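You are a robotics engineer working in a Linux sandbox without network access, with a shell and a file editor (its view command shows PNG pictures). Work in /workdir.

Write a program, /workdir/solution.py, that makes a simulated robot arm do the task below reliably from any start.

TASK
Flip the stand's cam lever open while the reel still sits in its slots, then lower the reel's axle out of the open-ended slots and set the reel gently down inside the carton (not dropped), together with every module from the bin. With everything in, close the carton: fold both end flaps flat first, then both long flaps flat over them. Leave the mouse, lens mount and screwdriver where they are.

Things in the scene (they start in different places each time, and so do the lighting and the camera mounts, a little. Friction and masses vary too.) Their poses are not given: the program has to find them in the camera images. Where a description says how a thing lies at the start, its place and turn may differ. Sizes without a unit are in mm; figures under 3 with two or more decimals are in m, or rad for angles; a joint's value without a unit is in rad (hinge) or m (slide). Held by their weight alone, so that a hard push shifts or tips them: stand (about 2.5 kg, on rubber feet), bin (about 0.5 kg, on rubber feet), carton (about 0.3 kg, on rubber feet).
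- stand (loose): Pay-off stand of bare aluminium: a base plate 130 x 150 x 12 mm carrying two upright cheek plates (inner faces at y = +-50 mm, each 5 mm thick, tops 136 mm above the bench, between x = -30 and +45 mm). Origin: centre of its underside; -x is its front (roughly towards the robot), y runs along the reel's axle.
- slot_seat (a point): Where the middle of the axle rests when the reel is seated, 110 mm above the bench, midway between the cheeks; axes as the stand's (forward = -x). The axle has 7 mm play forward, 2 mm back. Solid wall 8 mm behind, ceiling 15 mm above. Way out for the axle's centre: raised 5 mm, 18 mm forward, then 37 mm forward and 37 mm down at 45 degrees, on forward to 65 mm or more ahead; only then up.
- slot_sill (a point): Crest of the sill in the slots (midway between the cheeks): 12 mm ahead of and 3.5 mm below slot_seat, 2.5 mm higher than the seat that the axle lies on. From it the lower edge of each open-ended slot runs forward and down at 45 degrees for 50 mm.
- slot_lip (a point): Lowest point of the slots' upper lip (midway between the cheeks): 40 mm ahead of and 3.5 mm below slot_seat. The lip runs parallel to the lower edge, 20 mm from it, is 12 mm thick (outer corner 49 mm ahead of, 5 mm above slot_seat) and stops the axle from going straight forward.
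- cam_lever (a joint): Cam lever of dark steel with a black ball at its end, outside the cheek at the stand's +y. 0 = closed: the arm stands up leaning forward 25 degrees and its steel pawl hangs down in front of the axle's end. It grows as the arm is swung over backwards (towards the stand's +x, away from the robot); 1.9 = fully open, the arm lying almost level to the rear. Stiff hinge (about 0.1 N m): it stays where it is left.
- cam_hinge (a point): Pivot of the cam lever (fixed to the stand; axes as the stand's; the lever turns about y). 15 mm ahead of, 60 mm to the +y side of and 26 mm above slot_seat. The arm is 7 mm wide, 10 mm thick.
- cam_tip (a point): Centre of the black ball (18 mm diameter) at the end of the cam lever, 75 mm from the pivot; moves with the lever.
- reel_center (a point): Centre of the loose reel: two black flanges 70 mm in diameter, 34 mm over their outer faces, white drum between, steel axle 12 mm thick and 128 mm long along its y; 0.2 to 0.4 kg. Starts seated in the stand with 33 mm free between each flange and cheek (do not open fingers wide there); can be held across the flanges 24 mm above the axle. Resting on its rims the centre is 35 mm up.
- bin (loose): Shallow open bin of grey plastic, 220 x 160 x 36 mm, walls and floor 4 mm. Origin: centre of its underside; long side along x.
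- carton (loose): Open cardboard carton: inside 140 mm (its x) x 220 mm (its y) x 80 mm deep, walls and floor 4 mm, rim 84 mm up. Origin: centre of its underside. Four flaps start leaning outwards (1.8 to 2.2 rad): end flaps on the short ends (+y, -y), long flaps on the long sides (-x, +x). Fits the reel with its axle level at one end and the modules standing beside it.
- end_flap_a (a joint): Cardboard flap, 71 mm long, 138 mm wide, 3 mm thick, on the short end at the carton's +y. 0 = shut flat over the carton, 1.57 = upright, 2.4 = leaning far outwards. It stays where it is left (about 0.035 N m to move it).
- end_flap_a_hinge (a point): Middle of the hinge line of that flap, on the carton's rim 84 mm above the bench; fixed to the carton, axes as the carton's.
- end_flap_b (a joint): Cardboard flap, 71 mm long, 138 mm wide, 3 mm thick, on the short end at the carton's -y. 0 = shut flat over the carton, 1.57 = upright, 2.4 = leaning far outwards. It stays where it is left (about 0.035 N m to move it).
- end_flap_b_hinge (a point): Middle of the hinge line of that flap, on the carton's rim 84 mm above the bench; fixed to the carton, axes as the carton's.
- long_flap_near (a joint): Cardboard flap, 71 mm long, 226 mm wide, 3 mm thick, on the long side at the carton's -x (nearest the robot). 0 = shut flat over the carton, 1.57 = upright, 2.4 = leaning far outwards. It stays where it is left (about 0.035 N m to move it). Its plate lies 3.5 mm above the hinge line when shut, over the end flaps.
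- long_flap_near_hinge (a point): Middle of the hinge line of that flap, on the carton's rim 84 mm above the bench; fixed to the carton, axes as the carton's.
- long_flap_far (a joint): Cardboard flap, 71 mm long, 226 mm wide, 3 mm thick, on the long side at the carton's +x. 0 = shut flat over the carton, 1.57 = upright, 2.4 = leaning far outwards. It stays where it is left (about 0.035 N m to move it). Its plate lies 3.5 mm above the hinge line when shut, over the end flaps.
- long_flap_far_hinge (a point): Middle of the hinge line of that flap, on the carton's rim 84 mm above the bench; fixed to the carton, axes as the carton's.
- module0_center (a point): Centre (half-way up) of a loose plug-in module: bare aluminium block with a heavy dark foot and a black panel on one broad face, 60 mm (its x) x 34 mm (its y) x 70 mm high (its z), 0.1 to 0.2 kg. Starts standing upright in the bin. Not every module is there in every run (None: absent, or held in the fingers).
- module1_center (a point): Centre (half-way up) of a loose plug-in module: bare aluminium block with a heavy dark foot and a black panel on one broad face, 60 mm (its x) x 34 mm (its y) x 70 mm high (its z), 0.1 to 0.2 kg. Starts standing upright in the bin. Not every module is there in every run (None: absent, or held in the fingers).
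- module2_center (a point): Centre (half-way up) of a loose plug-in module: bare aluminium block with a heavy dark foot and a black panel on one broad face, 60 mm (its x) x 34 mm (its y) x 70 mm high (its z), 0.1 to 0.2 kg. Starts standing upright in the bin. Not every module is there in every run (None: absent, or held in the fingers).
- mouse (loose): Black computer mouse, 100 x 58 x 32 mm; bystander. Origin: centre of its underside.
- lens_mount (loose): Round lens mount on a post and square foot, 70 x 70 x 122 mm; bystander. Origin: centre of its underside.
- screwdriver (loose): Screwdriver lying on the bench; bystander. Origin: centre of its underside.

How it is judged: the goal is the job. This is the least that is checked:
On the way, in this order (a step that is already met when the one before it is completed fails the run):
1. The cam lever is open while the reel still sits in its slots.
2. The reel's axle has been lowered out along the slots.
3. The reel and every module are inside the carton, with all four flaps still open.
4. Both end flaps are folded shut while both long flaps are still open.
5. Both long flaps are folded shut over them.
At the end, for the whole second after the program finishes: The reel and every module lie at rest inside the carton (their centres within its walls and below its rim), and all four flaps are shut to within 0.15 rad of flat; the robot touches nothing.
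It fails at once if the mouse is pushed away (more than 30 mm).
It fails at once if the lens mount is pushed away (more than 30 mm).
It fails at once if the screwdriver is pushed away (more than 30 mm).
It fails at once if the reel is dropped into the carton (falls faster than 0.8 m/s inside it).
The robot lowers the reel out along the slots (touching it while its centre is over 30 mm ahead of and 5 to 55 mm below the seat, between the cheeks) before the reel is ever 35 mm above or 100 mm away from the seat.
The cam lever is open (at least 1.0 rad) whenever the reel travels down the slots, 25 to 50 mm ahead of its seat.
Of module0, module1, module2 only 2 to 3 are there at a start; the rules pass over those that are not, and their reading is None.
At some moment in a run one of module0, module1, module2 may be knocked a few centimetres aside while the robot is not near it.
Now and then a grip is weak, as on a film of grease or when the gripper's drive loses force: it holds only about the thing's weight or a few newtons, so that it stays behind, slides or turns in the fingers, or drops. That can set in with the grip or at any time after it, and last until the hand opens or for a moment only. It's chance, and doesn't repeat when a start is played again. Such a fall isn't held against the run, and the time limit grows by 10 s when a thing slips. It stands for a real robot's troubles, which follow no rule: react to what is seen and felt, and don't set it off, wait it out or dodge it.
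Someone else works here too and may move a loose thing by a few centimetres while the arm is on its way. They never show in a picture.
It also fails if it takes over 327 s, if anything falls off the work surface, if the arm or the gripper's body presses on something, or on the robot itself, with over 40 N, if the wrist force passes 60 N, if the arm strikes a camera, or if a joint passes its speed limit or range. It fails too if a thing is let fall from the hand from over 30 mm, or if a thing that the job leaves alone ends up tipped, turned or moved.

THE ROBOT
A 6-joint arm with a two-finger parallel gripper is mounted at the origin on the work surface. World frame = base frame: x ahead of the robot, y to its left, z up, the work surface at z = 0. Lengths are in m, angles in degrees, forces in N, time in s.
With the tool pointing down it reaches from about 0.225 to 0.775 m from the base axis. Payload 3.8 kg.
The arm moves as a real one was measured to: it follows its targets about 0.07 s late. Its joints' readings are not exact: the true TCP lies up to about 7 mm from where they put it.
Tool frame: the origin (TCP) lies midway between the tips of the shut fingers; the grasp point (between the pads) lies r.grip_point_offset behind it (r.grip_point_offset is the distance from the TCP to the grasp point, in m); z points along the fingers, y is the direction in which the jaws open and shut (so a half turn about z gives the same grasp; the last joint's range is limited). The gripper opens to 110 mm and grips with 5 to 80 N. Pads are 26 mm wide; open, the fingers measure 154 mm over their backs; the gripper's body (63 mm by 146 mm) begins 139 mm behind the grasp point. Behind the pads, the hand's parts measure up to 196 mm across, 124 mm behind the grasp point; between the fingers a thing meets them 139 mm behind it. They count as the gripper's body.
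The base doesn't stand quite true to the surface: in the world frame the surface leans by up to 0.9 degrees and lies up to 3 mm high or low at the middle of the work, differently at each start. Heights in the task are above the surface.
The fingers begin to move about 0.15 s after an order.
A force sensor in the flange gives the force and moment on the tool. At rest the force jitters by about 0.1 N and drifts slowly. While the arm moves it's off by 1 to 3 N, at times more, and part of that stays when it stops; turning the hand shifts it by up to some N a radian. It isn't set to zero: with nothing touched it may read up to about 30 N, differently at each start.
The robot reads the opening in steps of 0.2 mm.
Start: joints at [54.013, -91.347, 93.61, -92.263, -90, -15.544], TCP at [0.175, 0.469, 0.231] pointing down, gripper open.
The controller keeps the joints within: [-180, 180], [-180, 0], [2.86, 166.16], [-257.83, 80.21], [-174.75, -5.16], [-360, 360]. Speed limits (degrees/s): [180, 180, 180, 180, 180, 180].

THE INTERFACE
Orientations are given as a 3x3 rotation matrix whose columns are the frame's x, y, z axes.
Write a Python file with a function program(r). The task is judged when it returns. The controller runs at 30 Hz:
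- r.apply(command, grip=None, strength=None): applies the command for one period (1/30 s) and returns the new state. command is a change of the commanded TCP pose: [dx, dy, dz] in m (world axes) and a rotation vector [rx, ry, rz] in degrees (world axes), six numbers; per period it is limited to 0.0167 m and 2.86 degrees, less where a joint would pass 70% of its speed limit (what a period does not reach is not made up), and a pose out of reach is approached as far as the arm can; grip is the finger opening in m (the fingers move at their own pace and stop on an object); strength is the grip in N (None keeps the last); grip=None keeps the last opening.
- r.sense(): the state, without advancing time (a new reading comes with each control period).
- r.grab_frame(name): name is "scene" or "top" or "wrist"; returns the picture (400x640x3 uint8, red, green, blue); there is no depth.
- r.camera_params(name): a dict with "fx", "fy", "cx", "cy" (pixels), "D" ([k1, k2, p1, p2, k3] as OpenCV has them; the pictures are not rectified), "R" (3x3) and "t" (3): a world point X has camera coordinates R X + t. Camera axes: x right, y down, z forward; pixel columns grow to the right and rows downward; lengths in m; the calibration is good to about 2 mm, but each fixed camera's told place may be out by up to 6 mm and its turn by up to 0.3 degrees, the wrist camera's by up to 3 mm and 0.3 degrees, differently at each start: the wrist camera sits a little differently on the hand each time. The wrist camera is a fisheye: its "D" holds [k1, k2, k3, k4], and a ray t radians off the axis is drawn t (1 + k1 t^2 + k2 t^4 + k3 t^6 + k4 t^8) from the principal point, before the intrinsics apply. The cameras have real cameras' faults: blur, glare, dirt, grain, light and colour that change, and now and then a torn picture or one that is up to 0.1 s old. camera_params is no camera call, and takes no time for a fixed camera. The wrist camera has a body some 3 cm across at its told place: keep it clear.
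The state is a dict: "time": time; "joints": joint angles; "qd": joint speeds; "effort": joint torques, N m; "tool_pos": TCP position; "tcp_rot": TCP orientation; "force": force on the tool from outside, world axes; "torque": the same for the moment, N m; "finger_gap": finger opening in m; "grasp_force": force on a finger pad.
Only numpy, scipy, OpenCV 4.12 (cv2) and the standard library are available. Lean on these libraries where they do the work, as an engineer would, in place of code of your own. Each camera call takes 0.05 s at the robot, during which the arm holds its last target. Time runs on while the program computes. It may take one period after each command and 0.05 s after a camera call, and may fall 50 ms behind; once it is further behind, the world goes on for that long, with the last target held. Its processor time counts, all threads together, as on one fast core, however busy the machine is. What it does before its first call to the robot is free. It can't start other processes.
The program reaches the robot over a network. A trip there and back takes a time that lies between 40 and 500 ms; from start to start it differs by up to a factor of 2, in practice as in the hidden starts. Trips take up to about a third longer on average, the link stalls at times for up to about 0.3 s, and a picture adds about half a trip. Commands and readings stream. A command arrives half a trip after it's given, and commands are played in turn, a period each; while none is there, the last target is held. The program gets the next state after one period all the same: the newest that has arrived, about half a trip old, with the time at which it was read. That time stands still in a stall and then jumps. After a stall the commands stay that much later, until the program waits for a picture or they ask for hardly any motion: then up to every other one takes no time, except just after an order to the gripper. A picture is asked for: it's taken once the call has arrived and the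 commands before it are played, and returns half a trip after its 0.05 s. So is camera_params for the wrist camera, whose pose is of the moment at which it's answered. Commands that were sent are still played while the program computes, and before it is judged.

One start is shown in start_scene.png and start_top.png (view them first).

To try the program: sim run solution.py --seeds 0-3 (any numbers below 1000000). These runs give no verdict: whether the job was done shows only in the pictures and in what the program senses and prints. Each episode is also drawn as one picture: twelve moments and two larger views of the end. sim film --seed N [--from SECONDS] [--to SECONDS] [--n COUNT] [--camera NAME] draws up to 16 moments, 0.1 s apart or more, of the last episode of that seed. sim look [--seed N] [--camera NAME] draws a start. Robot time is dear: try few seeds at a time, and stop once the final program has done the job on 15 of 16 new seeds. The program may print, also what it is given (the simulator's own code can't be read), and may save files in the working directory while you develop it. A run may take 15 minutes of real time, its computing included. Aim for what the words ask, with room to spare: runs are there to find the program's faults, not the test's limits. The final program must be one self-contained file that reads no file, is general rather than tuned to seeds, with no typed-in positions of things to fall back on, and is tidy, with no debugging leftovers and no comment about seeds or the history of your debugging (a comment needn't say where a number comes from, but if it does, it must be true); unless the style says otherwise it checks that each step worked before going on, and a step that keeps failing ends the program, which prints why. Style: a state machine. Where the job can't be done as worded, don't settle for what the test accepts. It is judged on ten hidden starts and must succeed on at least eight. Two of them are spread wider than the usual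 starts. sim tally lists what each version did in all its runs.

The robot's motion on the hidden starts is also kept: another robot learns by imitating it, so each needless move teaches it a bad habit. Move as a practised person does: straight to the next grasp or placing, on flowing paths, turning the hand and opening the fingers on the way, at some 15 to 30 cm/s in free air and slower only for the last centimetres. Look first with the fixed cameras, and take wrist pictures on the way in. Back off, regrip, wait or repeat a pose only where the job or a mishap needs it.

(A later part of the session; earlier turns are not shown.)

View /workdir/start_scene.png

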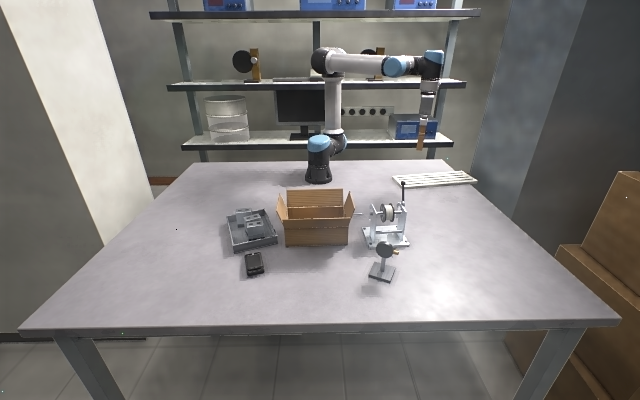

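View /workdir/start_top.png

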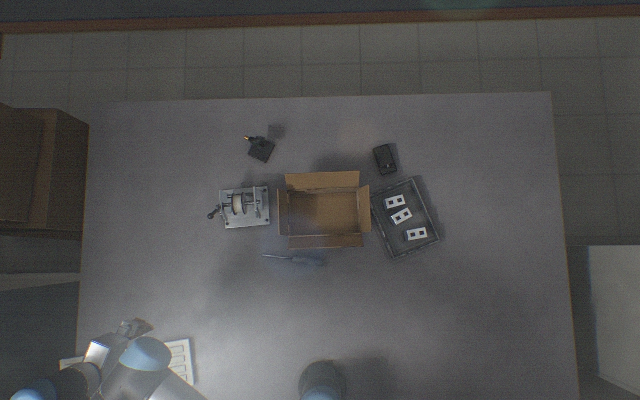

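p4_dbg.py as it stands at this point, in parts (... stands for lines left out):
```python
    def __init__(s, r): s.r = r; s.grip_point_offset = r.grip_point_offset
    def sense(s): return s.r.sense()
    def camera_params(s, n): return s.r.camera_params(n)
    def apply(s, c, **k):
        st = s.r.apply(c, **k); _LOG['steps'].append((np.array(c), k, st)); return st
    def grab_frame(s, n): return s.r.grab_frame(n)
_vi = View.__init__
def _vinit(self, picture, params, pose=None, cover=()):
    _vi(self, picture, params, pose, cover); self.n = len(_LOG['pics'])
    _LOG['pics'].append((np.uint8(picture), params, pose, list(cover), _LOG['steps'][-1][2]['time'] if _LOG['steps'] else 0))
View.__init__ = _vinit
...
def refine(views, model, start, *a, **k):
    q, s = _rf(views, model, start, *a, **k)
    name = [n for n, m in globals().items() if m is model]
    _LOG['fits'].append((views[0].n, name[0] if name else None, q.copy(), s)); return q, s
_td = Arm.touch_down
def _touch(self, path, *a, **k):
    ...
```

```bash
cd /workdir; python3 - <<'E'
t=open('p1_vision.py').read()
def rep(a,b,n=1):
    global t
    assert a in t,a
    t=t.replace(a,b)
rep('''    return [box((-30, 30), (-17, 17), (-27, 35)), box((-30, 30), (-17, 17), (-35, -27), DARK),
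            box((-21, -7), (-6, 6), (35, 35.5), DARK), box((7, 21), (-6, 6), (35, 35.5), DARK)]''',
'''    """The block as it looks (bevels take a little off), its dark foot and its two sockets."""
    return [box((-29.6, 29.6), (-16.4, 16.4), (-27, 35)), box((-30, 30), (-17, 17), (-35, -27), DARK),
            *(box((7.4 * side, 20.7 * side), (-5.6, 5.6), (35, 35.3), DARK) for side in (-1, 1))]''')
rep("MODULE = Model(module_solids(), [0.02, 0.02, 0.002, 0.2, *LEVEL])","""MODULE = Model(module_solids(), [0.02, 0.02, 0.004, 0.2, *LEVEL])
PANEL_UP_MODULE = Model(module_solids() + [box((-27, 27), (16.4, 17), (-27, 30), DARK)], MODULE.spread)
MODULE_SIZE = np.array([60, 34, 70]) * MM""")
rep(", behind=PLAIN, link=None",", link=None");rep("        background[np.isinf(distance)] = behind\n","");rep(", behind=PLAIN)",")");rep(", behind=behind","")
rep('''    def ridges(self, q):''','''    def corners(self, q):
        links = self.links(q)
        return np.concatenate([moved(links[s.link], s.vertices) for s in self.solids])

    def ridges(self, q):''')
rep('''    def project(self, points):
        local''','''    def from_hand(self, hand):
        """The same picture, for poses given relative to the hand."""
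        view, to_world = copy.copy(self), pose_frame(hand)
        view.from_world = self.from_world @ to_world
        view.eye = moved(np.linalg.inv(to_world), self.eye)
        view.cover = [(planes @ to_world, tone) for planes, tone in self.cover]
        return view

    def project(self, points):
        local''')
rep("import itertools\n","import copy\nimport itertools\n")
rep("from scipy.spatial import ConvexHull\n","from scipy.optimize import linear_sum_assignment\nfrom scipy.spatial import ConvexHull\nfrom scipy.spatial.distance import cdist\n")
i=t.index('def search(');j=t.index('def scan_joint')
t=t[:i]+'''def turned(q, degrees, index=3):
    """Copies of a pose with one of its angles changed by each of the amounts."""
    poses = np.tile(np.asarray(q, float), (len(degrees), 1))
    poses[:, index] += np.asarray(degrees) * DEG
    return poses


def search(view, model, guesses, half, others=(), axes=(0, 1)):
    """Slide each guessed pose up to `half` along two axes. Returns each one's best (pose, score), best first."""
    wrist = len(view.D) == 4
    stride = (3.0 if wrist else 1.5) * view.pixel_size(guesses[0][:3])
    line = np.arange(-np.ceil(half / stride), np.ceil(half / stride) + 1) * stride
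    shifts = np.stack(np.meshgrid(line, line), -1).reshape(-1, 2).astype(np.float32)
    found = []
    for q in np.array(guesses, float):
        outline, score = Outline(view, model, q, others, 5.0 if wrist else 3.0), 0.0
        if len(outline) > 12:
            slopes = np.stack([view.project(outline.points + MM * np.eye(3)[axis]) - outline.pixels for axis in axes], 1)
            pixels = outline.pixels[:, None].astype(np.float32) + shifts @ (slopes / MM).astype(np.float32)
            scores = outline.agreement(pixels, 1.6 if wrist else 0.7).sum(0) / (len(outline) + 10)
            q[list(axes)] += shifts[scores.argmax()]
            score = float(scores.max())
        found.append((q, score))
    return sorted(found, key=lambda f: -f[1])


def track(view, model, q, others=(), half=50 * MM, least=0.25, turns=(-12, -6, 0, 6, 12)):
    """Find a thing again near where it was; None if it is not to be seen there."""
    guess = search(view, model, turned(q, turns), half, others)[0][0]
    if np.linalg.norm(guess[:2] - q[:2]) > 20 * MM:
        guess = search(view, model, turned(guess, (-8, -4, 0, 4, 8)), 12 * MM, others)[0][0]
    prior = guess.copy()
    prior[4:6] *= np.abs(prior[4:6]) > 4 * DEG
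    fit, score = refine([view], model, guess, others, reaches=(4, 2.5, 1.5, 1), prior=prior)
    return fit if score > least else None


'''+t[j:]
t+='''

def standing_modules(view, centre, half, bench, others):
    """Poses of the modules that stand within `half` of a place, on a floor just above the bench."""
    plan = Plan(view, centre[:2] - half, centre[:2] + half, bench + FLOOR + MODULE_SIZE[2])
    found = []
    for place, yaw, likeness in plan.match(view.grey, module_top, 4, 30 * MM):
        if likeness > 0.62:
            q, score = refine([view], MODULE, [*place, bench + FLOOR + MODULE_SIZE[2] / 2, yaw, 0, 0], others,
                              reaches=(3, 1.5, 1) if len(view.D) == 4 else (1,))
            if likeness + 0.5 * score > 0.92:
                found.append(q)
    return found


# The ways a fallen thing comes to rest: (model, pitch, roll, span of distinct yaws), in degrees.
REEL_RESTS = [(REEL, 0, 0, 180), (REEL, 0, 32, 360)]
MODULE_RESTS = [(MODULE, 0, 0, 180), (PANEL_UP_MODULE, 0, 90, 360), (MODULE, 0, -90, 360),
                (MODULE, 90, 0, 360), (MODULE, 0, 180, 180)]


def find_fallen(view, rests, centre, floor, others, is_taken):
    """Search round a place for a thing in any of its rests. Returns (score, model, pose) or None."""
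    found = []
    for model, pitch, roll, span in rests:
        q = np.array([0, 0, 0, 0, pitch * DEG, roll * DEG])
        q[2] = floor - model.corners(q)[:, 2].min()
        guesses = []
        for tile in itertools.product((-60 * MM, 60 * MM), repeat=2):
            q[:2] = centre[:2] + tile
            guesses += search(view, model, turned(q, np.arange(0, span, 12)), 62 * MM, view.cover[:0])[:3]
        guesses = sorted((g for g in guesses if not is_taken(g[0])), key=lambda g: -g[1])
        for guess, _ in guesses[:4]:
            guess = search(view, model, turned(guess, (-8, -4, 0, 4, 8)), 12 * MM, others)[0][0]
            spread = np.r_[model.spread[:2], 0.008, 0.2, np.where(model.spread[4:] > 1e-3, 0.1, 1e-4)]
            fit, score = refine([view], model, guess, others, reaches=(4, 3, 2, 1.5, 1), spread=spread)
            points = len(Outline(view, model, fit, others))
            if not is_taken(fit):
                found.append((score * points / (points + 15), model, fit))
    return max(found, key=lambda f: f[0], default=None)
'''
t=t.replace(", 62 * MM, view.cover[:0])",", 62 * MM)")
open('p1_vision.py','w').write(t)

t=open('p2_arm.py').read()
i=t.index('    def trajectory');j=t.index('    def work_fingers')
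t=t[:i]+'''    def trajectory(self, path, blend):
        """Poses, one per period, through (pose, speed) waypoints, with corners and speed changes rounded."""
        poses, times = [self.pose], [0.0]
        for pose, speed in path:
            pieces = int(np.linalg.norm(pose[:3] - poses[-1][:3]) / 0.03) + 1
            change = (pose - poses[-1]) / pieces
            for _ in range(pieces):
                poses.append(poses[-1] + change)
                times.append(times[-1] + max(np.linalg.norm(change[:3]) / min(speed, speed_at_reach(poses[-1])),
                                             np.linalg.norm(change[3:]) / TURN_RATE, 1e-6))
        ticks = np.arange(-blend / 2, times[-1] + blend / 2 + PERIOD, PERIOD).clip(0, times[-1])
        window = np.hanning(2 * round(blend / PERIOD / 2) + 1)
        return convolve1d(interp1d(times, poses, axis=0)(ticks), window / window.sum(), axis=0, mode="nearest")[1:]

    def follow(self, path, blend=0.5, limit=18.0, after=0.0, until=None, **gripper):
        """Run a path. Returns True if `until` ended it early; raises Slip or Bump on a mishap.

        An order to the gripper goes out once the hand is `after` away from where it started.
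        """
        start, rest = self.pose, np.median(self.forces, 0)
        poses = self.trajectory(path, blend)
        for k, pose in enumerate(poses):
            velocity = pose - self.pose
            if np.linalg.norm(pose[:3] - start[:3]) >= after or k == len(poses) - 1:
                self.step(pose, **gripper)
                gripper = {}
            else:
                self.step(pose)
            if until is not None and until():
                return True
            if self.has_slipped():
                self.brake(velocity)
                raise Slip()
            force = self.state["force"] - rest
            if np.linalg.norm(force) > limit:
                self.back_to(self.measured() + np.r_[2 * MM * unit(force), 0, 0, 0])
                self.hold(0.5)
                raise Bump(f"{np.linalg.norm(force):.0f} N at the wrist")
        return False

    def brake(self, velocity):
        """Come to a stop; on the way down, go back instead, since the lost thing is right below."""
        if velocity[2] < -0.7 * np.linalg.norm(velocity[:3]):
            self.back_to(self.measured())
        else:
            for share in np.linspace(1, 0, 7)[1:]:
                self.step(self.pose + share * velocity)

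    def back_to(self, pose):
        for way in self.trajectory([(pose, NEAR)], 0.14):
            self.step(way)

    def touch_down(self, path, early, late, **options):
        """Run a path and creep on down to a touch, expected from `early` above its end to `late` below.

        Returns whether the touch was felt.
        """
        end = path[-1][0]

        def felt():
            lift, offset = np.array(self.forces)[:, 2], self.state["tool_pos"] - end[:3]
            there = offset[2] < early and np.linalg.norm(offset[:2]) < 5 * MM and self.pose[2] < end[2] + early
            return there and lift[-1] - np.median(lift[:-2]) > 2.5

        touched = self.follow(path + [(end - np.r_[late * UP, 0, 0, 0], TOUCH)], until=felt, **options)
        for _ in range(7):
            if not touched:
                self.step(self.pose)
                touched = felt()
        if touched:
            self.back_to(self.measured())
        return touched

'''+t[j:]
rep('''class Arm:''','''def speed_at_reach(pose):
    """The hand's speed limit, which falls as the elbow straightens (the arm's links as its readings give them)."""
    wrist = np.hypot(np.sqrt(max(pose[0] ** 2 + pose[1] ** 2 - 0.134 ** 2, 0)) - 0.1, pose[2] + 0.178)
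    elbow = np.arccos(np.clip((wrist ** 2 - 0.425 ** 2 - 0.392 ** 2) / (2 * 0.425 * 0.392), -1, 1))
    return max(0.3 * elbow, 0.04)


class Arm:''')
rep("self.held_width - 7 * MM","self.held_width - 4 * MM")
rep("(half length, half width, lowest height) about its own axis.","boxes (centre along x, half length, half width, lowest height).")
rep("along, across = np.abs(dx * cos + dy * sin), np.abs(dy * cos - dx * sin)","along, across = dx * cos + dy * sin, np.abs(dy * cos - dx * sin)")
rep("for length, width, lowest in [(half_length, half_width, 0.0), *load]:","for centre, length, width, lowest in [(0.0, half_length, half_width, 0.0), *load]:")
rep("np.maximum(along - np.float32(length)","np.maximum(np.abs(along - np.float32(centre)) - np.float32(length)")
rep("np.where(height < lowest, 2 * (lowest - height), -1))","np.where(height < lowest, 2 * (lowest - height), -1).astype(np.float32))")
open('p2_arm.py','w').write(t)
E
cat > p3_job.py <<'E'


# ---------------------------------------------------------------- the job

BENCH = (0.2, -0.62), (0.82, 0.62)
OVER_LEVER, OVER_FLAPS = 230 * MM, 172 * MM         # heights at which the bare fingertips pass over things
INSIDE = np.array([70, 110]) * MM                   # half the carton's inner size
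REEL_WIDTH, REEL_GRIP_HEIGHT, MODULE_GRIP_DEPTH = 34 * MM, 13 * MM, 29 * MM
WAY_OUT = np.array([(0, 5.5), (17.5, 5.5), (55, -32), (72, -32)]) * MM   # the axle, ahead of and above its seat
LEVER_OPEN = 1.86
END_FLAPS, LONG_FLAPS = (0, 1), (2, 3)


class Thing:
    """The reel or a module."""

    def __init__(self, model, pose, confirmed=True):
        self.model, self.pose = model, pose
        self.confirmed = confirmed      # seen from close by
        self.missed = 0                 # looks in a row that did not show it
        self.placed_at = None           # where it was set down, relative to the carton
        self.repack = False             # in the carton, but in the way

    @property
    def is_reel(self):
        return self.model is REEL

    @property
    def stands(self):
        return not self.is_reel and np.abs(self.pose[4:6]).max() < 12 * DEG

    def top(self):
        return self.model.corners(self.pose)[:, 2].max()


def raised(pose, height):
    return np.r_[pose[:2], height, pose[3:]]


def relative(base, pose):
    """A pose as seen from a level one."""
    return np.r_[moved(np.linalg.inv(pose_frame(base)), pose[:3]), pose[3] - base[3], pose[4:6]]


def absolute(base, pose):
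    return np.r_[moved(pose_frame(base), pose[:3]), pose[3] + base[3], pose[4:6]]


def planes_of(shapes):
    return [solid for model, q in shapes for solid in model.planes(q)]


def ridges_of(shapes):
    return np.concatenate([model.ridges(q) for model, q in shapes])


def shapes_of(things):
    return [(thing.model, thing.pose) for thing in things]


def edge_strength(view):
    return np.minimum(np.linalg.norm(view.gradients[..., :2], axis=2), 4)


class Job:
    """A state machine: each state is a method that checks its own work and returns the next state."""

    def __init__(self, robot):
        self.robot, self.arm = robot, Arm(robot)
        self.troubles = Counter()
        self.stand = self.carton = self.bin = self.first_top = None
        self.things = []            # the reel, once off its stand, and the modules; not the one in the hand
        self.load = None            # the thing in the hand; its pose is relative to the hand
        self.picked_at = None       # the hand's pose when it took the load
        self.lost = None            # a thing that fell or vanished
        self.pressed = set()        # flaps that were felt to lie flat
        self.fixed = {name: robot.camera_params(name) for name in ("top", "scene")}
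        self.wrist = robot.camera_params("wrist")
        self.mount = np.linalg.inv(frame(self.wrist["t"], self.wrist["R"]) @ pose_frame(self.arm.pose))

    def run(self):
        state = self.survey
        while state is not None:
            print(f"{self.arm.state['time']:6.1f} s  {state.__name__}")
            try:
                state = state()
            except Slip:
                self.trouble("keeping hold of a thing", 7)
                self.lost, self.load, self.arm.held_width = self.load, None, None
                self.lost.pose = absolute(self.arm.measured(), self.lost.pose)
                state = self.find_lost
            except Bump as bump:
                print(f"          bumped: {bump}")
                self.trouble(f"moving freely in {state.__name__}", 5)
                state = self.after_bump(state)

    def after_bump(self, state):
        """Every way on from a bump begins with a fresh look."""
        if self.load and self.load.is_reel and np.linalg.norm(self.axle_from_seat()) < 0.11:
            return self.check_slots
        checks = {self.fold_end_flaps: self.check_end_flaps, self.fold_long_flaps: self.check_long_flaps}
        return checks.get(state, state)

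    def trouble(self, what, allowed=4):
        """Note a failure, and give up when the same one keeps coming."""
        self.troubles[what] += 1
        print(f"          trouble {what}")
        if self.troubles[what] >= allowed:
            raise Stuck(f"failed {allowed} times at {what}")

    # ------------------------------------------------------------ what is where

    def in_carton(self, pose, margin=0.0):
        return (np.abs(relative(self.carton, pose)[:2]) < INSIDE + margin).all()

    def contents(self):
        return [thing for thing in self.things if self.in_carton(thing.pose)]

    def to_pack(self):
        """The things still to be taken; those that lie in the way in the carton go first."""
        in_the_way = [t for t in self.contents() if t.repack or t.top() > self.carton[2] + RIM + 2 * MM]
        return in_the_way or [thing for thing in self.things if not self.in_carton(thing.pose)]

    def module_count(self):
        return sum(not thing.is_reel for thing in self.things + [self.load, self.lost] if thing)

    def carried(self):
        return [(self.load.model, absolute(self.arm.pose, self.load.pose))] if self.load else []

    def fixtures(self):
        return [(CARTON, self.carton), (STAND, self.stand), (BIN, self.bin)]

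    def axle_from_seat(self):
        """How far the carried reel is ahead of and above its seat."""
        x, _, z = relative(self.stand, self.carried()[0][1])[:3] - SEAT
        return np.array([-x, z])

    # ------------------------------------------------------------ looking

    def fixed_view(self, name, frames=1):
        return View(np.mean([self.robot.grab_frame(name) for _ in range(frames)], 0), self.fixed[name])

    def wrist_view(self):
        self.arm.hold(0.1)
        picture = self.robot.grab_frame("wrist")
        self.arm.state = self.robot.sense()
        hand = self.arm.pose = self.arm.measured()
        if self.arm.has_slipped():
            raise Slip()
        cover = hand_model(self.arm.state["finger_gap"]).planes(hand)
        return View(picture, self.wrist, pose_frame(hand) @ self.mount, cover)

    def calibrate_wrist(self):
        """Correct the camera's place on the hand by where it sees the fingers."""
        view = View(self.robot.grab_frame("wrist"), self.wrist, self.mount)
        hand = hand_model(self.arm.state["finger_gap"])
        fingers = Model([solid for solid in hand.solids if solid.tone == BROWN], hand.spread)
        shift, score = refine([view], fingers, np.zeros(6), reaches=(4, 2.5, 1.5, 1))
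        if score > 0.2:
            self.mount[:3, 3] -= shift[:3]

    def see_load(self, view):
        """Update how the load sits in the fingers, in case it slid or turned."""
        view, model, pose = view.from_hand(self.arm.pose), self.load.model, self.load.pose
        about_jaws = 4 if abs(np.cos(pose[3])) > 0.7 else 5
        spread = np.array([0.005, 0.001, 0.003, 0.01, 0.005, 0.005])
        spread[about_jaws] = 1e-4 if self.load.is_reel else 0.05
        fit, score = refine([view], model, pose, reaches=(4, 2, 1), spread=spread)
        if score < 0.45:
            tilts = (0,) if self.load.is_reel else np.arange(-40, 41, 10)
            for guess, _ in search(view, model, turned(pose, tilts, about_jaws), 32 * MM, axes=(0, 2))[:3]:
                other, other_score = refine([view], model, guess, reaches=(4, 2.5, 1.5, 1), spread=3 * spread)
                if other_score > score + 0.05:
                    fit, score = other, other_score
        if score > 0.25:
            self.load.pose = fit

    def see_carton(self, view, lowest=(None,) * 4):
        """Update the carton, with its contents, and each flap for which a lowest likely angle is given."""
        others = planes_of(self.carried() + shapes_of(self.contents()))
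        carton = track(view, CARTON, self.carton, others, least=0.3)
        if carton is None:
            return False
        if any(low is not None for low in lowest):
            for flap, low in enumerate(lowest):
                if low is not None:
                    carton = scan_joint([view], CARTON, carton, flap, low, 2.45, others)
            carton = refine([view], CARTON, carton, others, reaches=(2.5, 1))[0]
        carton[6:] = carton[6:].clip(0, 2.45)
        for thing in self.contents():
            thing.pose = absolute(carton, relative(self.carton, thing.pose))
        self.carton = carton
        return True

    def see_things(self, view, centre, half):
        """Update the things round a place, take up any new module, and count the misses."""
        others = planes_of([(CARTON, self.carton)] + self.carried())
        near = [t for t in self.things if np.abs(t.pose[:2] - centre[:2]).max() < half
                and self.in_carton(t.pose) == self.in_carton(centre)]
        for thing in near:
            thing.missed += 1
        standing = [t for t in self.things if t.stands and self.in_carton(t.pose) == self.in_carton(centre)]
        found = [q for q in standing_modules(view, centre, half, self.carton[2], others)
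                 if self.in_carton(q) == self.in_carton(centre)]
        new = set(range(len(found)))
        if found and standing:
            apart = cdist([t.pose[:2] for t in standing], [q[:2] for q in found])
            for i, j in zip(*linear_sum_assignment(np.sqrt(apart))):
                if apart[i, j] < 0.11:
                    standing[i].pose, standing[i].missed, standing[i].confirmed = found[j], 0, True
                    new.remove(j)
        for j in new:
            taken = any(np.linalg.norm(t.pose[:2] - found[j][:2]) < 30 * MM for t in self.things)
            if self.module_count() < 3 and not taken:
                self.things.append(Thing(MODULE, found[j]))
        for thing in near:
            if thing.missed:
                rest = planes_of(shapes_of(t for t in near if t is not thing and not t.missed))
                pose = track(view, thing.model, thing.pose, others + rest, 8 * MM, 0.42, (-4, 0, 4))
                if pose is None and not thing.stands:
                    pose = track(view, thing.model, thing.pose, others + rest, 45 * MM, 0.35, np.arange(-24, 25, 8))
                if pose is not None:
                    thing.pose, thing.missed = pose, 0

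    # ------------------------------------------------------------ planning

    def way_to(self, pose, height):
        """Waypoints up to a safe height, across with the hand turning, and on to the pose."""
        here, path = self.arm.pose, []
        if here[2] < height:
            path += [(raised(here, min(here[2] + 12 * MM, height)), NEAR), (raised(here, height), FAST)]
        if pose[2] < height:
            path.append((raised(pose, height), FAST))
        return path + [(pose, FAST)]

    def way_over(self, pose):
        """As way_to, passing over the flaps with the load, unless the whole way is within the carton."""
        within = self.in_carton(self.arm.pose) and self.in_carton(pose)
        return self.way_to(pose, pose[2] if within else self.carton[2] + OVER_FLAPS + self.hang() * 1.25)

    def way_down(self, pose, clear):
        """Waypoints from a look to a grasp: in line by the height `clear`, then straight down."""
        return [(raised(pose, min(clear, self.arm.pose[2])), FAST), (raised(pose, pose[2] + 12 * MM), NEAR), (pose, SLOW)]

    def hang(self):
        """How far the load reaches below the fingertips."""
        return -self.load.model.corners(self.load.pose)[:, 2].min() if self.load else 0.0

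    def ball_grasp(self, angle):
        """The hand pose that pinches the lever's ball when the lever is at this angle."""
        ball_centre = LEVER_PIVOT + turn([0, angle - LEVER_LEAN, 0]) @ (LEVER_LENGTH * UP)
        return hand_pose(moved(pose_frame(self.stand), ball_centre) - 9 * MM * UP, self.stand[3])

    def grasps(self, thing):
        """The ways to grip a thing from above, as (merit, hand pose, width, opening, room)."""
        axes = pose_frame(thing.pose)[:3, :3].T
        if thing.is_reel:
            tilted = abs(axes[1, 2]) > 0.2
            height = thing.pose[2] + REEL_GRIP_HEIGHT + 8 * MM * tilted
            ways = [(axes[1], REEL_WIDTH, 40 * MM if tilted else 18 * MM)]
        else:
            height = max(thing.top() - MODULE_GRIP_DEPTH, 2 * thing.pose[2] - thing.top() + 14 * MM)
            ways = [(axis, width, 14 * MM) for axis, width in zip(axes, MODULE_SIZE) if abs(axis[2]) < 0.6]
        points = ridges_of(self.fixtures() + shapes_of(t for t in self.things if t is not thing))
        options = []
        for axis, width, spare in ways:
            turn_needed = wrap(np.arctan2(-axis[0], axis[1]) - self.carton[3], np.pi)
            hand = hand_pose([*thing.pose[:2], height], self.carton[3] + turn_needed)
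            room = clearance([hand], width + spare, points)[0]
            spare -= np.clip(2 * (3 * MM - room), 0, spare - 7 * MM)
            merit = (min(room, 4 * MM) + 0.15 * width - 0.02 * abs(axis[2])
                     - 0.01 * hand[0] - 0.001 * abs(turn_needed) - 0.01 * thing.missed)
            options.append((merit, hand, width, width + spare, room))
        return options

    def choose_grasp(self):
        """The thing to take next, and how: the freest, gripped the long way, nearest first."""
        options = [(*grasp, thing) for thing in self.to_pack() for grasp in self.grasps(thing)]
        _, hand, width, opening, _, thing = max(options, key=lambda option: option[0])
        return thing, hand, width, opening

    def choose_place(self):
        """Where to let go, as a hand pose relative to the carton, and the room there.

        The reel goes askew at the end by the stand and the modules abreast at the other, far side first.
        """
        parts = [moved(pose_frame(self.load.pose), solid.vertices) for solid in self.load.model.solids]
        load = [((p[:, 0].max() + p[:, 0].min()) / 2, np.ptp(p[:, 0]) / 2, np.abs(p[:, 1]).max(), p[:, 2].min())
                for p in (parts[1:] if self.load.is_reel else [np.concatenate(parts)])]
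        points = ridges_of([(CARTON, np.r_[np.zeros(6), self.carton[6:]])]
                           + [(t.model, relative(self.carton, t.pose)) for t in self.contents()])
        points = points[points[:, 2] > 3 * FLOOR]
        reel_end = np.sign(relative(self.carton, self.stand)[1])
        side = np.copysign(1, self.arm.pose[3] - self.carton[3])
        if self.load.is_reel:
            yaws, wanted, pull = [55 * DEG * side], 11 * MM, np.array([0, reel_end])
        else:
            wanted = (8.5 if self.module_count() >= 3 else 14) * MM
            yaws, pull = [0, 90 * DEG * side], np.array([0.7, -reel_end])

        def best(xs, ys, turns):
            hands = np.array([(x, y, FLOOR + self.hang(), a, 0, 0) for x in xs for y in ys for a in turns])
            room = clearance(hands, self.arm.held_width + 8 * MM, points, load)
            merit = 20 * np.minimum(room, wanted) + 0.1 * room + hands[:, :2] @ pull - 0.03 * np.abs(hands[:, 3])
            return hands[merit.argmax()], room[merit.argmax()]

        coarse, _ = best(np.arange(-48, 49, 4) * MM, np.arange(-84, 85, 8) * MM, yaws)
        fine = np.arange(-6, 7) * MM
        return best(coarse[0] + fine, coarse[1] + fine, [coarse[3]])

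    def next_step(self):
        return self.take_thing if self.to_pack() else self.check_contents

    # ------------------------------------------------------------ states: the stand

    def survey(self):
        """Find the carton, the stand, the bin and the modules with the fixed cameras."""
        top, scene = self.fixed_view("top", 2), self.fixed_view("scene")
        plan = Plan(top, *BENCH, 60 * MM)
        guess = [*plan.spots(top.brownness, 0.2, 1)[0], 0, 0, 0, 0, 2, 2, 2, 2]
        carton = search(top, CARTON, turned(guess, np.arange(-21, 22, 7)), 70 * MM)[0][0]
        for flap in range(4):
            carton = scan_joint([top], CARTON, carton, flap, 1.7, 2.4)
        self.carton, carton_score = refine([top, scene], CARTON, carton)
        bench, others = self.carton[2], CARTON.planes(self.carton)

        def best(model, joints, turns, places):
            guesses = [search(top, model, turned([*p, bench, 0, 0, 0, *joints], turns), 60 * MM)[0] for p in places]
            return refine([top, scene], model, max(guesses, key=lambda guess: guess[1])[0], others)

        spots = [p for p in plan.spots(edge_strength(top), 0.12, 8) if np.linalg.norm(p - self.carton[:2]) > 0.15]
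        self.stand, stand_score = best(LOADED_STAND, [0.08], np.arange(-24, 25, 8), spots)
        spots = [p for p in spots if np.linalg.norm(p - self.stand[:2]) > 0.15]
        self.bin, bin_score = best(BIN, [], np.arange(-42, 43, 7), spots[:3])
        self.bin[2] = bench
        self.things = [Thing(MODULE, q, False) for q in standing_modules(top, self.bin, 0.14, bench, others)[:3]]
        if carton_score < 0.35 or stand_score < 0.2 or bin_score < 0.25 or not self.things:
            self.trouble("finding the carton, the stand and the bin with its modules")
            return self.survey
        self.first_top = top
        self.calibrate_wrist()
        return self.open_lever

    def open_lever(self):
        """Pinch the ball and swing the lever over; the look for the reel then shows whether it is open."""
        look = absolute(self.stand, np.array([-70 * MM, 50 * MM, OVER_LEVER + 4 * MM, 0, 0, 0]))
        self.arm.follow(self.way_to(look, look[2]), grip=46 * MM)
        view = self.wrist_view()
        stand = track(view, LOADED_STAND, self.stand, half=60 * MM, least=0.35)
        if stand is None:
            self.trouble("seeing the stand")
            return self.open_lever
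        stand = scan_joint([view], LOADED_STAND, stand, 0, -0.1, 2.0)
        self.stand = refine([view], LOADED_STAND, stand, reaches=(1.5, 1))[0]

        pinch = self.ball_grasp(self.stand[6])
        self.arm.follow([(raised(pinch, pinch[2] + 28 * MM), NEAR), (pinch, NEAR)], blend=0.4, limit=10)
        try:
            if abs(self.arm.work_fingers(0.0, 10) - 18 * MM) < 5 * MM:
                swing = np.linspace(self.stand[6], LEVER_OPEN, 16)
                self.arm.follow([(self.ball_grasp(angle), 0.11) for angle in swing], blend=0.3, limit=14)
                self.stand[6] = LEVER_OPEN
        finally:
            self.arm.work_fingers(30 * MM)
        return self.take_reel

    def take_reel(self):
        """Check the lever, then grip the reel across its flanges."""
        height = OVER_FLAPS + 5 * MM if self.stand[6] > 1.7 else OVER_LEVER
        look = absolute(self.stand, np.array([-8 * MM, 0, height, 0, 0, 0]))
        opening = REEL_WIDTH + 18 * MM
        self.arm.follow(self.way_to(look, look[2]), grip=opening, after=25 * MM)
        view = self.wrist_view()
        stand = track(view, LOADED_STAND, self.stand, least=0.3)
        if stand is None:
            self.trouble("seeing the stand")
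            return self.take_reel
        self.stand = scan_joint([view], LOADED_STAND, stand, 0, -0.1, 2.0)
        if self.stand[6] < 1.5:
            self.trouble("opening the lever")
            return self.open_lever
        reel = self.seated_reel(view)
        if reel is None:
            self.trouble("seeing the reel in its seat")
            return self.take_reel

        grasp = hand_pose(reel[:3] + REEL_GRIP_HEIGHT * UP, self.stand[3])
        self.arm.follow(self.way_down(grasp, reel[2] + 45 * MM), blend=0.4, limit=10)
        if not self.arm.grasp(REEL_WIDTH, 20):
            self.arm.release(opening)
            self.trouble("gripping the reel")
            return self.take_reel
        self.load = Thing(REEL, np.r_[-REEL_GRIP_HEIGHT * UP, 0, 0, 0])
        return self.lower_out

    def seated_reel(self, view):
        seat, cheeks = absolute(self.stand, np.r_[SEAT, 0, 0, 0]), STAND.planes(self.stand)
        guess = search(view, REEL, [seat], 7 * MM, cheeks)[0][0]
        reel, score = refine([view], REEL, guess, cheeks, spread=[0.004, 0.004, 0.0003, 0.01, 1e-4, 0.005])
        return reel if score > 0.3 else None

    def lower_out(self):
        """Lead the axle over the sill and down the middle of the slots, stopping at any contact."""
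        now = self.axle_from_seat()
        ahead = [np.array([now[0], np.interp(now[0], *WAY_OUT.T)])] + [p for p in WAY_OUT if p[0] > now[0] + 4 * MM]
        axes = pose_frame(self.stand)[:3, :3] * (-1, 1, 1)
        path = [(self.arm.pose + np.r_[axes[:, ::2] @ (point - now), 0, 0, 0], SLOW if k else SLOW / 2)
                for k, point in enumerate(ahead)]
        self.arm.follow(path, blend=0.2, limit=8)
        return self.stow

    def check_slots(self):
        """After a contact, see where the axle really is; grip anew if it still lies in its seat."""
        view = self.wrist_view()
        self.see_load(view)
        stand = track(view, STAND, self.stand, planes_of(self.carried()), 15 * MM, 0.35, (-3, 0, 3))
        self.stand = self.stand if stand is None else stand
        ahead, above = self.axle_from_seat()
        if ahead < 8 * MM and above < 3 * MM:
            self.arm.release(REEL_WIDTH + 18 * MM)
            self.load = None
            return self.take_reel
        return self.lower_out

    # ------------------------------------------------------------ states: packing

    def take_thing(self):
        """Come in just over the next thing, look, and grip it."""
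        thing, hand, _, opening = self.choose_grasp()
        inside = self.in_carton(thing.pose)
        look = raised(hand, max(thing.top(), self.carton[2] + 74 * MM) + (55 if inside else 32) * MM)
        if thing.missed or not thing.stands:
            look = self.overview(thing.pose, hand[3])
        self.arm.follow(self.way_over(look), grip=opening, after=np.linalg.norm(look[:3] - self.arm.pose[:3]) / 2)
        view = self.wrist_view()
        if inside:
            self.see_carton(view)
        self.see_things(view, thing.pose, 0.14)
        if thing.missed > 1:
            self.things.remove(thing)
            self.lost = thing
            return self.find_lost
        if not self.to_pack():
            return self.check_contents
        thing, hand, width, opening = self.choose_grasp()
        if thing.missed or np.linalg.norm(hand[:2] - self.arm.pose[:2]) > 0.1:
            self.trouble("seeing the next thing where it was", 8)
            return self.take_thing

        clear = max(look[2] - 10 * MM if look[2] < self.carton[2] + OVER_FLAPS else self.carton[2] + 0.16, hand[2] + 20 * MM)
        self.arm.follow(self.way_down(hand, clear), blend=0.4, limit=10, grip=opening)
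        if not self.arm.grasp(width, 20 if thing.is_reel else 14):
            self.arm.release(opening)
            self.trouble("gripping a thing", 6)
            return self.take_thing
        self.things.remove(thing)
        self.load, self.picked_at = thing, hand
        thing.pose, thing.repack = relative(hand, thing.pose), False
        if thing.is_reel:
            thing.pose[3:] = 0
        return self.stow

    def overview(self, pose, yaw):
        """A hand pose above the flaps from which the wrist camera sees a place past the fingers."""
        place = pose[:2] - 50 * MM * np.array([np.cos(yaw), np.sin(yaw)])
        place *= np.clip(np.linalg.norm(place), 0.26, 0.76) / np.linalg.norm(place)
        return hand_pose([*place, self.carton[2] + OVER_FLAPS + 8 * MM + self.hang()], yaw)

    def stow(self):
        """Bring the load in over the rim, look, and set it down by feel."""
        place, _ = self.choose_place()
        hover = np.r_[0.45 * place[:2], RIM + 16 * MM + self.hang(), place[3], 0, 0]
        hover[0] -= 15 * MM * any(not thing.is_reel for thing in self.contents())
        hover = absolute(self.carton, hover)
        if self.troubles["seeing into the carton"] % 2:
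            hover = self.overview(self.carton - np.eye(10)[0] * 30 * MM, self.carton[3])
        self.arm.follow(self.way_over(hover))
        view = self.wrist_view()
        self.see_load(view)
        seen = self.see_carton(view, [1.5] * 4 if self.troubles or not self.contents() else [None] * 4)
        if seen:
            self.see_things(view, self.carton, 0.12)
        if not seen or any(thing.missed == 1 and not thing.is_reel for thing in self.contents()):
            self.trouble("seeing into the carton", 9)
            return self.stow
        self.troubles["seeing into the carton"] += self.troubles["seeing into the carton"] % 2
        place, room = self.choose_place()
        if room < 1.5 * MM:
            return self.make_room
        target = absolute(self.carton, place)
        lined_up = raised(target, min(self.arm.pose[2] - 4 * MM, target[2] + 0.17))
        self.set_down([(lined_up, NEAR * 1.5)], target)
        self.things[-1].placed_at = relative(self.carton, self.things[-1].pose)
        return self.next_step()

    def set_down(self, path, target):
        """Lower the load onto the floor, easing the grip so that it gives on touching, and let go."""
        path = path + [(raised(target, target[2] + 22 * MM), NEAR), (raised(target, target[2] + 4 * MM), SLOW)]
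        easing = np.linalg.norm(path[-2][0][:3] - self.arm.pose[:3])
        if not self.arm.touch_down(path, 30 * MM, 24 * MM, blend=0.4, after=easing, strength=8 if self.load.is_reel else 6):
            print("          the floor was not felt")
        thing, self.load = self.load, None
        thing.pose = absolute(target, thing.pose)
        self.things.append(thing)
        self.arm.release(self.arm.held_width + 8 * MM)

    def make_room(self):
        """Put the load back where it came from, so that whatever has shifted in the carton can be packed anew."""
        self.trouble("finding room in the carton")

        def shift(thing):
            here = relative(self.carton, thing.pose)
            return 1.0 if thing.placed_at is None else np.linalg.norm(here[:2] - thing.placed_at[:2])

        if self.picked_at is None or self.in_carton(self.picked_at) or not self.contents():
            raise Stuck("there is no room left in the carton")
        max(self.contents(), key=shift).repack = True
        self.set_down(self.way_over(raised(self.picked_at, self.picked_at[2] + 80 * MM)), self.picked_at)
        return self.take_thing

    def find_lost(self):
        """Look for the lost thing where it fell, then wherever the top camera shows something new."""
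        thing, rests = self.lost, REEL_RESTS if self.lost.is_reel else MODULE_RESTS
        for place in self.likely_places(thing):
            look = self.overview(place - 30 * MM * np.eye(len(place))[0], self.carton[3])
            look[2] += 25 * MM
            self.arm.follow(self.way_to(look, look[2]), grip=0.11, after=0.09)
            view = self.wrist_view()
            if thing.is_reel and np.linalg.norm(place[:2] - self.stand[:2]) < 0.15:
                stand = track(view, STAND, self.stand, least=0.35)
                self.stand = self.stand if stand is None else stand
                if self.seated_reel(view) is not None:
                    self.lost = None
                    return self.take_reel
            if self.in_carton(place, 0.15):
                self.see_carton(view, [1.0] * 4)
            if np.linalg.norm(place[:2] - self.bin[:2]) < 0.25:
                found = track(view, BIN, self.bin, planes_of([(CARTON, self.carton)] + shapes_of(self.things)), least=0.35)
                self.bin = self.bin if found is None else raised(found, self.carton[2])
            found = self.search_view(view, rests, place)
            if found is not None:
                thing.model, thing.pose = found
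                thing.missed, thing.confirmed, thing.placed_at, self.lost = 0, True, None, None
                self.things.append(thing)
                more = any(not self.in_carton(t.pose) for t in self.things)
                free = max(grasp[-1] for grasp in self.grasps(thing)) > -2 * MM
                thing.repack = self.in_carton(thing.pose) and more and free
                return self.next_step()
            if not thing.confirmed:
                self.lost = None
                return self.next_step()
        self.trouble("finding a lost thing", 3)
        return self.find_lost

    def likely_places(self, thing):
        yield thing.pose[:2]
        if thing.is_reel and np.linalg.norm(thing.pose[:2] - self.stand[:2]) < 0.15:
            yield moved(pose_frame(self.stand), [-0.24, 0, 0])[:2]
        aside = hand_pose([0.2, np.copysign(0.42, -thing.pose[1]), 0.25], self.carton[3] - np.copysign(0.5, thing.pose[1]))
        self.arm.follow(self.way_to(raised(np.r_[0.4, aside[1] / 2, aside[2:]], 0.25), 0.25) + [(aside, FAST)])
        top = self.fixed_view("top", 2)
        new = edge_strength(top) - cv2.dilate(edge_strength(self.first_top), np.ones((3, 3)))
        for place in Plan(top, (0.1, -0.7), (0.85, 0.7), 40 * MM).spots(new.clip(0), 0.07, 6):
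            known = any(np.linalg.norm(place - t.pose[:2]) < 30 * MM for t in self.things)
            if not known and 0.2 < np.linalg.norm(place) < 0.82 and np.linalg.norm(place - aside[:2]) > 0.3:
                yield place

    def search_view(self, view, rests, place):
        """The model and pose of a thing in the view that is none of the known ones, or None."""
        others = planes_of([(CARTON, self.carton), (STAND, self.stand)] + shapes_of(self.things))

        def is_taken(pose):
            return any(np.linalg.norm(t.pose[:3] - pose[:3]) < 28 * MM for t in self.things)

        if rests is MODULE_RESTS:
            found = standing_modules(view, place, 0.14, self.carton[2], CARTON.planes(self.carton))
            known = [t for t in self.things if t.stands and np.abs(t.pose[:2] - place).max() < 0.11]
            fresh = [q for q in found if not is_taken(q)]
            if fresh and len(found) > len(known) * (len(fresh) == 1 and len(found) <= 0):
                return MODULE, min(fresh, key=lambda q: np.linalg.norm(q[:2] - place))
        floors = [FLOOR] + [FLOOR + 70 * MM] * (self.in_carton(np.r_[place, 0, 0, 0, 0], 0.05) and bool(self.contents()))
        for floor in floors:
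            found = find_fallen(view, rests, place, self.carton[2] + floor, others, is_taken)
            if found is not None and found[0] > 0.4:
                return found[1:]
        return None

    # ------------------------------------------------------------ states: closing

    def look_at_flaps(self, lowest):
        """Rise over the carton, shutting the fingers, and look at it. Returns the view."""
        look = absolute(self.carton, np.array([-45 * MM, 0, OVER_FLAPS + 6 * MM, 0, 0, 0]))
        self.arm.follow(self.way_to(look, look[2] - 6 * MM), grip=0.0, strength=20, after=70 * MM)
        while True:
            view = self.wrist_view()
            if self.see_carton(view, lowest):
                return view
            self.trouble("seeing the carton")

    def check_contents(self):
        """Before closing: everything is in and below the rim, and no module is left in the bin."""
        view = self.look_at_flaps([1.0] * 4)
        self.see_things(view, self.carton, 0.12)
        for thing in self.contents():
            if thing.missed and not thing.is_reel:
                self.things.remove(thing)
                found = self.search_view(view, MODULE_RESTS, self.carton[:2])
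                thing.model, thing.pose = found or (thing.model, thing.pose)
                self.things.append(thing)
        if self.module_count() < 3 and not self.troubles["emptying the bin"]:
            left = standing_modules(self.fixed_view("top"), self.bin, 0.14, self.carton[2], CARTON.planes(self.carton))
            for pose in [q for q in left if not self.in_carton(q)][:1]:
                self.trouble("emptying the bin")
                self.things.append(Thing(MODULE, pose, False))
        return self.take_thing if self.to_pack() else self.fold_end_flaps

    def fold(self, flap):
        """Come down behind a flap with shut fingers, sweep it over its hinge and press it flat."""
        hinge, start = pose_frame(self.carton) @ FLAP_FRAMES[flap], self.carton[6 + flap]
        face, radius = (FLAP_PLANE[flap] + 1.5) * MM, 56 * MM
        overlap = np.clip(FLAP_LENGTH * np.sin(start) - 46 * MM, 9 * MM, 14 * MM)
        # The long flaps meet the fingers' edges, the end flaps their sloping backs.
        lead, slope = (PAD_HALF_WIDTH * MM, 0.0) if flap in LONG_FLAPS else (2 * MM, 0.4)

        def touching(angle, distance, along, lower=0.0, gap=0.0):
            inward = distance * np.cos(angle) - face * np.sin(angle) - lead - slope * lower - gap
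            return hand_pose(moved(hinge, [along, inward, distance * np.sin(angle) + face * np.cos(angle) - lower]),
                             self.carton[3])

        if start > 1.3:
            entries = [(along, touching(start, FLAP_LENGTH, along, overlap, gap))
                       for gap in (9 * MM, 5 * MM) for along in np.array([0, 25, -25, 48, -48]) * MM]
            room = [clearance([entry], 0.0, STAND.ridges(self.stand))[0] for _, entry in entries]
            along, entry = entries[np.argmax(np.minimum(room, 7 * MM))]
        else:
            along, entry = 0.0, touching(start + 0.25, radius, 0.0)
        path = self.way_to(raised(entry, entry[2] + 22 * MM), self.carton[2] + OVER_FLAPS) + [(entry, NEAR)]
        path += [(touching(angle, FLAP_LENGTH, along, overlap), NEAR) for angle in np.arange(start, np.pi / 2, -0.15)]
        path += [(touching(angle, radius, along), 1.2 * NEAR) for angle in np.arange(1.35, 0.3, -0.15) if angle < start + 0.2]
        path.append((touching(0.07, radius, along), SLOW))
        if self.arm.touch_down(path, 3 * MM, 12 * MM, blend=0.3, limit=16):
            self.pressed.add(flap)
        self.carton[6 + flap] = 0.0

    def unshut(self, flaps):
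        """Those of the flaps that were not both felt and seen to be flat, nearest first."""
        def distance(flap):
            return np.linalg.norm(moved(pose_frame(self.carton), FLAP_FRAMES[flap][:3, 3]) - self.arm.pose[:3])

        return sorted((flap for flap in flaps if flap not in self.pressed or self.carton[6 + flap] > 0.45), key=distance)

    def fold_end_flaps(self):
        for flap in self.unshut(END_FLAPS):
            self.fold(flap)
        return self.check_end_flaps

    def check_end_flaps(self):
        self.look_at_flaps([0, 0, None, None])
        if self.unshut(END_FLAPS):
            self.trouble("folding the end flaps")
            return self.fold_end_flaps
        return self.fold_long_flaps

    def fold_long_flaps(self):
        for flap in self.unshut(LONG_FLAPS):
            self.fold(flap)
        return self.check_long_flaps

    def check_long_flaps(self):
        self.look_at_flaps([None, None, 0, 0])
        if self.unshut(LONG_FLAPS):
            self.trouble("folding the long flaps")
            return self.fold_long_flaps
        return None


def program(r):
    try:
        Job(r).run()
        print("Done: the carton is packed and closed.")
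    except Stuck as reason:
        print(f"Stopped: {reason}.")
E
python3 - <<'E'
t=open('/workdir/p3_job.py').read()
t=t.replace('''            known = [t for t in self.things if t.stands and np.abs(t.pose[:2] - place).max() < 0.11]
''','').replace("if fresh and len(found) > len(known) * (len(fresh) == 1 and len(found) <= 0):","if fresh:")
t=t.replace('''        return (np.abs(relative(self.carton, pose)[:2]) < INSIDE + margin).all()''','''        offset = turn([0, 0, -self.carton[3]])[:2, :2] @ (pose[:2] - self.carton[:2])
        return bool((np.abs(offset) < INSIDE + margin).all())''').replace("self.in_carton(np.r_[place, 0, 0, 0, 0], 0.05)","self.in_carton(place, 0.05)")
t=t.replace("def raised(pose, height):\n    return np.r_[pose[:2], height, pose[3:]]","def raised(pose, height):\n    return np.r_[pose[:2], height, pose[3:]]")
t=t.replace('''def absolute(base, pose):
    return np.r_[moved(pose_frame(base), pose[:3]), pose[3] + base[3], pose[4:6]]''','''def absolute(base, pose):
    return np.r_[moved(pose_frame(base), pose[:3]), pose[3] + base[3], pose[4:6]]''')
open('/workdir/p3_job.py','w').write(t)
t=open('/workdir/p4_dbg.py').read()
t=t.replace("_LOG['fits'].append((views[0].n,","_LOG['fits'].append((views[0].n if views[0].eye[2]>.25 else -views[0].n,")
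t=t.replace("_td = Arm","""_sl = Job.see_load
def _seeload(self, v):
    p = self.load.pose.copy(); _sl(self, v); d = self.load.pose - p
    print(f"            touch load {d[0]*1e3:.1f} {d[2]*1e3:.1f} {np.degrees(np.abs(d[4:]).max()):.0f} s{_LOG['fits'][-1][3]:.2f}")
Job.see_load = _seeload
_td = Arm""")
t=t.replace("def apply(s, c, **k):\n        st = s.r.apply(c, **k);","""def apply(s, c, **k):
        s.k = k.get('strength') or getattr(s, 'k', 0)
        st = s.r.apply(c, **k)
        s.w = getattr(s, 'w', 0) + 1 if _JOB and _JOB[0].arm.held_width and 0.5 < st['grasp_force'] < .75 * s.k else 0
        if s.w == 3: print(f"            touch WEAK {st['time']:.1f} {st['grasp_force']:.1f}/{s.k}")
        """.rstrip(' ')+"       ").replace("class _R:","""_JOB = []
_run = Job.run
def _jrun(self): _JOB.append(self); return _run(self)
Job.run = _jrun
class _R:""")
open('/workdir/p4_dbg.py','w').write(t)
E
sed -i 's/\[touch/[/' go.sh; ./go.sh 0-3
```

```text
seed 0: ran (77.55 s, 7.83 s of it while the program computed)
  {'wrist_N': 13.71, 'joint_speed': 0.3}; upsets: ['module0 knocked at 47.2 s']
  | 0.0 survey | 0.0 open_lever | 10.6 take_reel | 13.4 lower_out | 15.3 stow [ load -1.0 -3.8 0 s0.55 [ True dz -5.6 F 15.5 | 21.5 take_thing | 26.4 stow [ load -1.7 -1.8 1 s0.76 [ True dz -20.3 F 10.2 | 34.6 take_thing | 39.1 stow [ load -1.4 -1.1 1 s0.79 [ True dz -6.3 F 12.3 | 45.9 take_thing | 50.2 stow [ load -1.6 -1.1 2 s0.73
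              trouble seeing into the carton | 53.5 stow [ load 0.2 -0.1 0 s0.72 [ True dz -4.5 F 12.8 | 59.3 check_contents | 60.9 fold_end_flaps [ True dz -1.2 F 8.2 [ True dz -1.6 F 10.2 | 67.4 check_end_flaps | 68.9 fold_long_flaps [ True dz -2.1 F 7.8 [ True dz -2.7 F 5.6 | 74.4 check_long_flaps
    Done: the carton is packed and closed.
seed 1: ran (76.49 s, 7.61 s of it while the program computed)
  {'wrist_N': 16.99, 'joint_speed': 0.37}; upsets: ['module1 knocked at 38.7 s']
  | 0.0 survey | 0.0 open_lever | 11.1 take_reel | 14.1 lower_out | 16.0 stow [ load -1.7 -2.9 0 s0.54 [ True dz -5.8 F 15.0 | 22.5 take_thing | 27.4 stow [ load -0.9 -0.2 0 s0.80 [ True dz -10.8 F 13.2 | 35.1 take_thing | 39.9 stow [ load -1.7 -0.1 2 s0.74 [ True dz -9.5 F 12.9 | 47.1 take_thing | 51.5 stow [ load -1.8 -0.4 2 s0.75 [ True dz -8.9 F 13.2 | 58.3 check_contents | 60.1 fold_end_flaps [ True dz 0.2 F 15.9 [ True dz -0.7 F 13.3 | 66.2 check_end_flaps | 67.8 fold_long_flaps [ True dz -1.6 F 12.8 [ True dz -1.9 F 11.8 | 73.4 check_long_flaps
    Done: the carton is packed and closed.
seed 2: ran (59.78 s, 7.33 s of it while the program computed)
  {'wrist_N': 14.27, 'joint_speed': 0.25}; upsets: ['carton was moved 19 mm at 17.1 s', 'module2 knocked at 51.5 s']
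  | 0.0 survey | 0.0 open_lever | 9.6 take_reel | 12.5 lower_out | 14.4 stow [ load -1.5 -2.1 0 s0.54 [ True dz 18.5 F 2.4 | 20.1 take_thing | 24.7 stow [ load -1.3 0.1 1 s0.69 [ True dz -4.7 F 15.7 | 31.0 take_thing | 35.1 stow [ load -1.5 -0.1 1 s0.70 [ True dz -4.0 F 15.1 | 41.4 check_contents | 42.9 fold_end_flaps [ True dz -1.6 F 12.9 [ True dz -1.7 F 11.9 | 49.9 check_end_flaps | 51.3 fold_long_flaps [ True dz -1.4 F 13.5 [ True dz -0.9 F 12.8 | 56.8 check_long_flaps
    Done: the carton is packed and closed.
seed 3: ran (73.56 s, 8.9 s of it while the program computed)
  {'wrist_N': 21.34, 'joint_speed': 0.5}; upsets: ['carton was moved 25 mm at 20.3 s', 'module2 knocked at 32.2 s']
  | 0.0 survey | 0.0 open_lever | 12.8 take_reel | 16.1 lower_out | 17.9 stow [ load -0.9 -1.6 0 s0.47 [ True dz -4.6 F 19.0 | 24.8 take_thing | 29.4 stow [ load -0.2 0.3 1 s0.81 [ True dz -3.5 F 13.8 | 36.2 take_thing
              trouble seeing the next thing where it was | 38.8 take_thing | 42.7 stow [ load -1.2 0.2 1 s0.82 [ True dz -4.9 F 13.6 | 49.0 check_contents | 50.8 fold_end_flaps [ True dz -1.6 F 15.0
              bumped: 16 N at the wrist
              trouble moving freely in fold_end_flaps | 55.2 check_end_flaps
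              trouble folding the end flaps | 56.8 fold_end_flaps [ True dz -1.1 F 14.6 | 59.6 check_end_flaps | 61.2 fold_long_flaps [ True dz -4.1 F 16.0
              bumped: 17 N at the wrist
              trouble moving freely in fold_long_flaps | 65.0 check_long_flaps
              trouble folding the long flaps | 66.3 fold_long_flaps [ True dz -5.7 F 17.0 | 69.5 check_long_flaps
              bumped: 18 N at the wrist
              trouble moving freely in check_long_flaps | 70.2 check_long_flaps
    Done: the carton is packed and closed.
seed 0 drawn, picture: /workdir/pics/film_54_0.png
seed 1 drawn, picture: /workdir/pics/film_54_1.png
seed 2 drawn, picture: /workdir/pics/film_54_2.png
seed 3 drawn, picture: /workdir/pics/film_54_3.png
4 run
```

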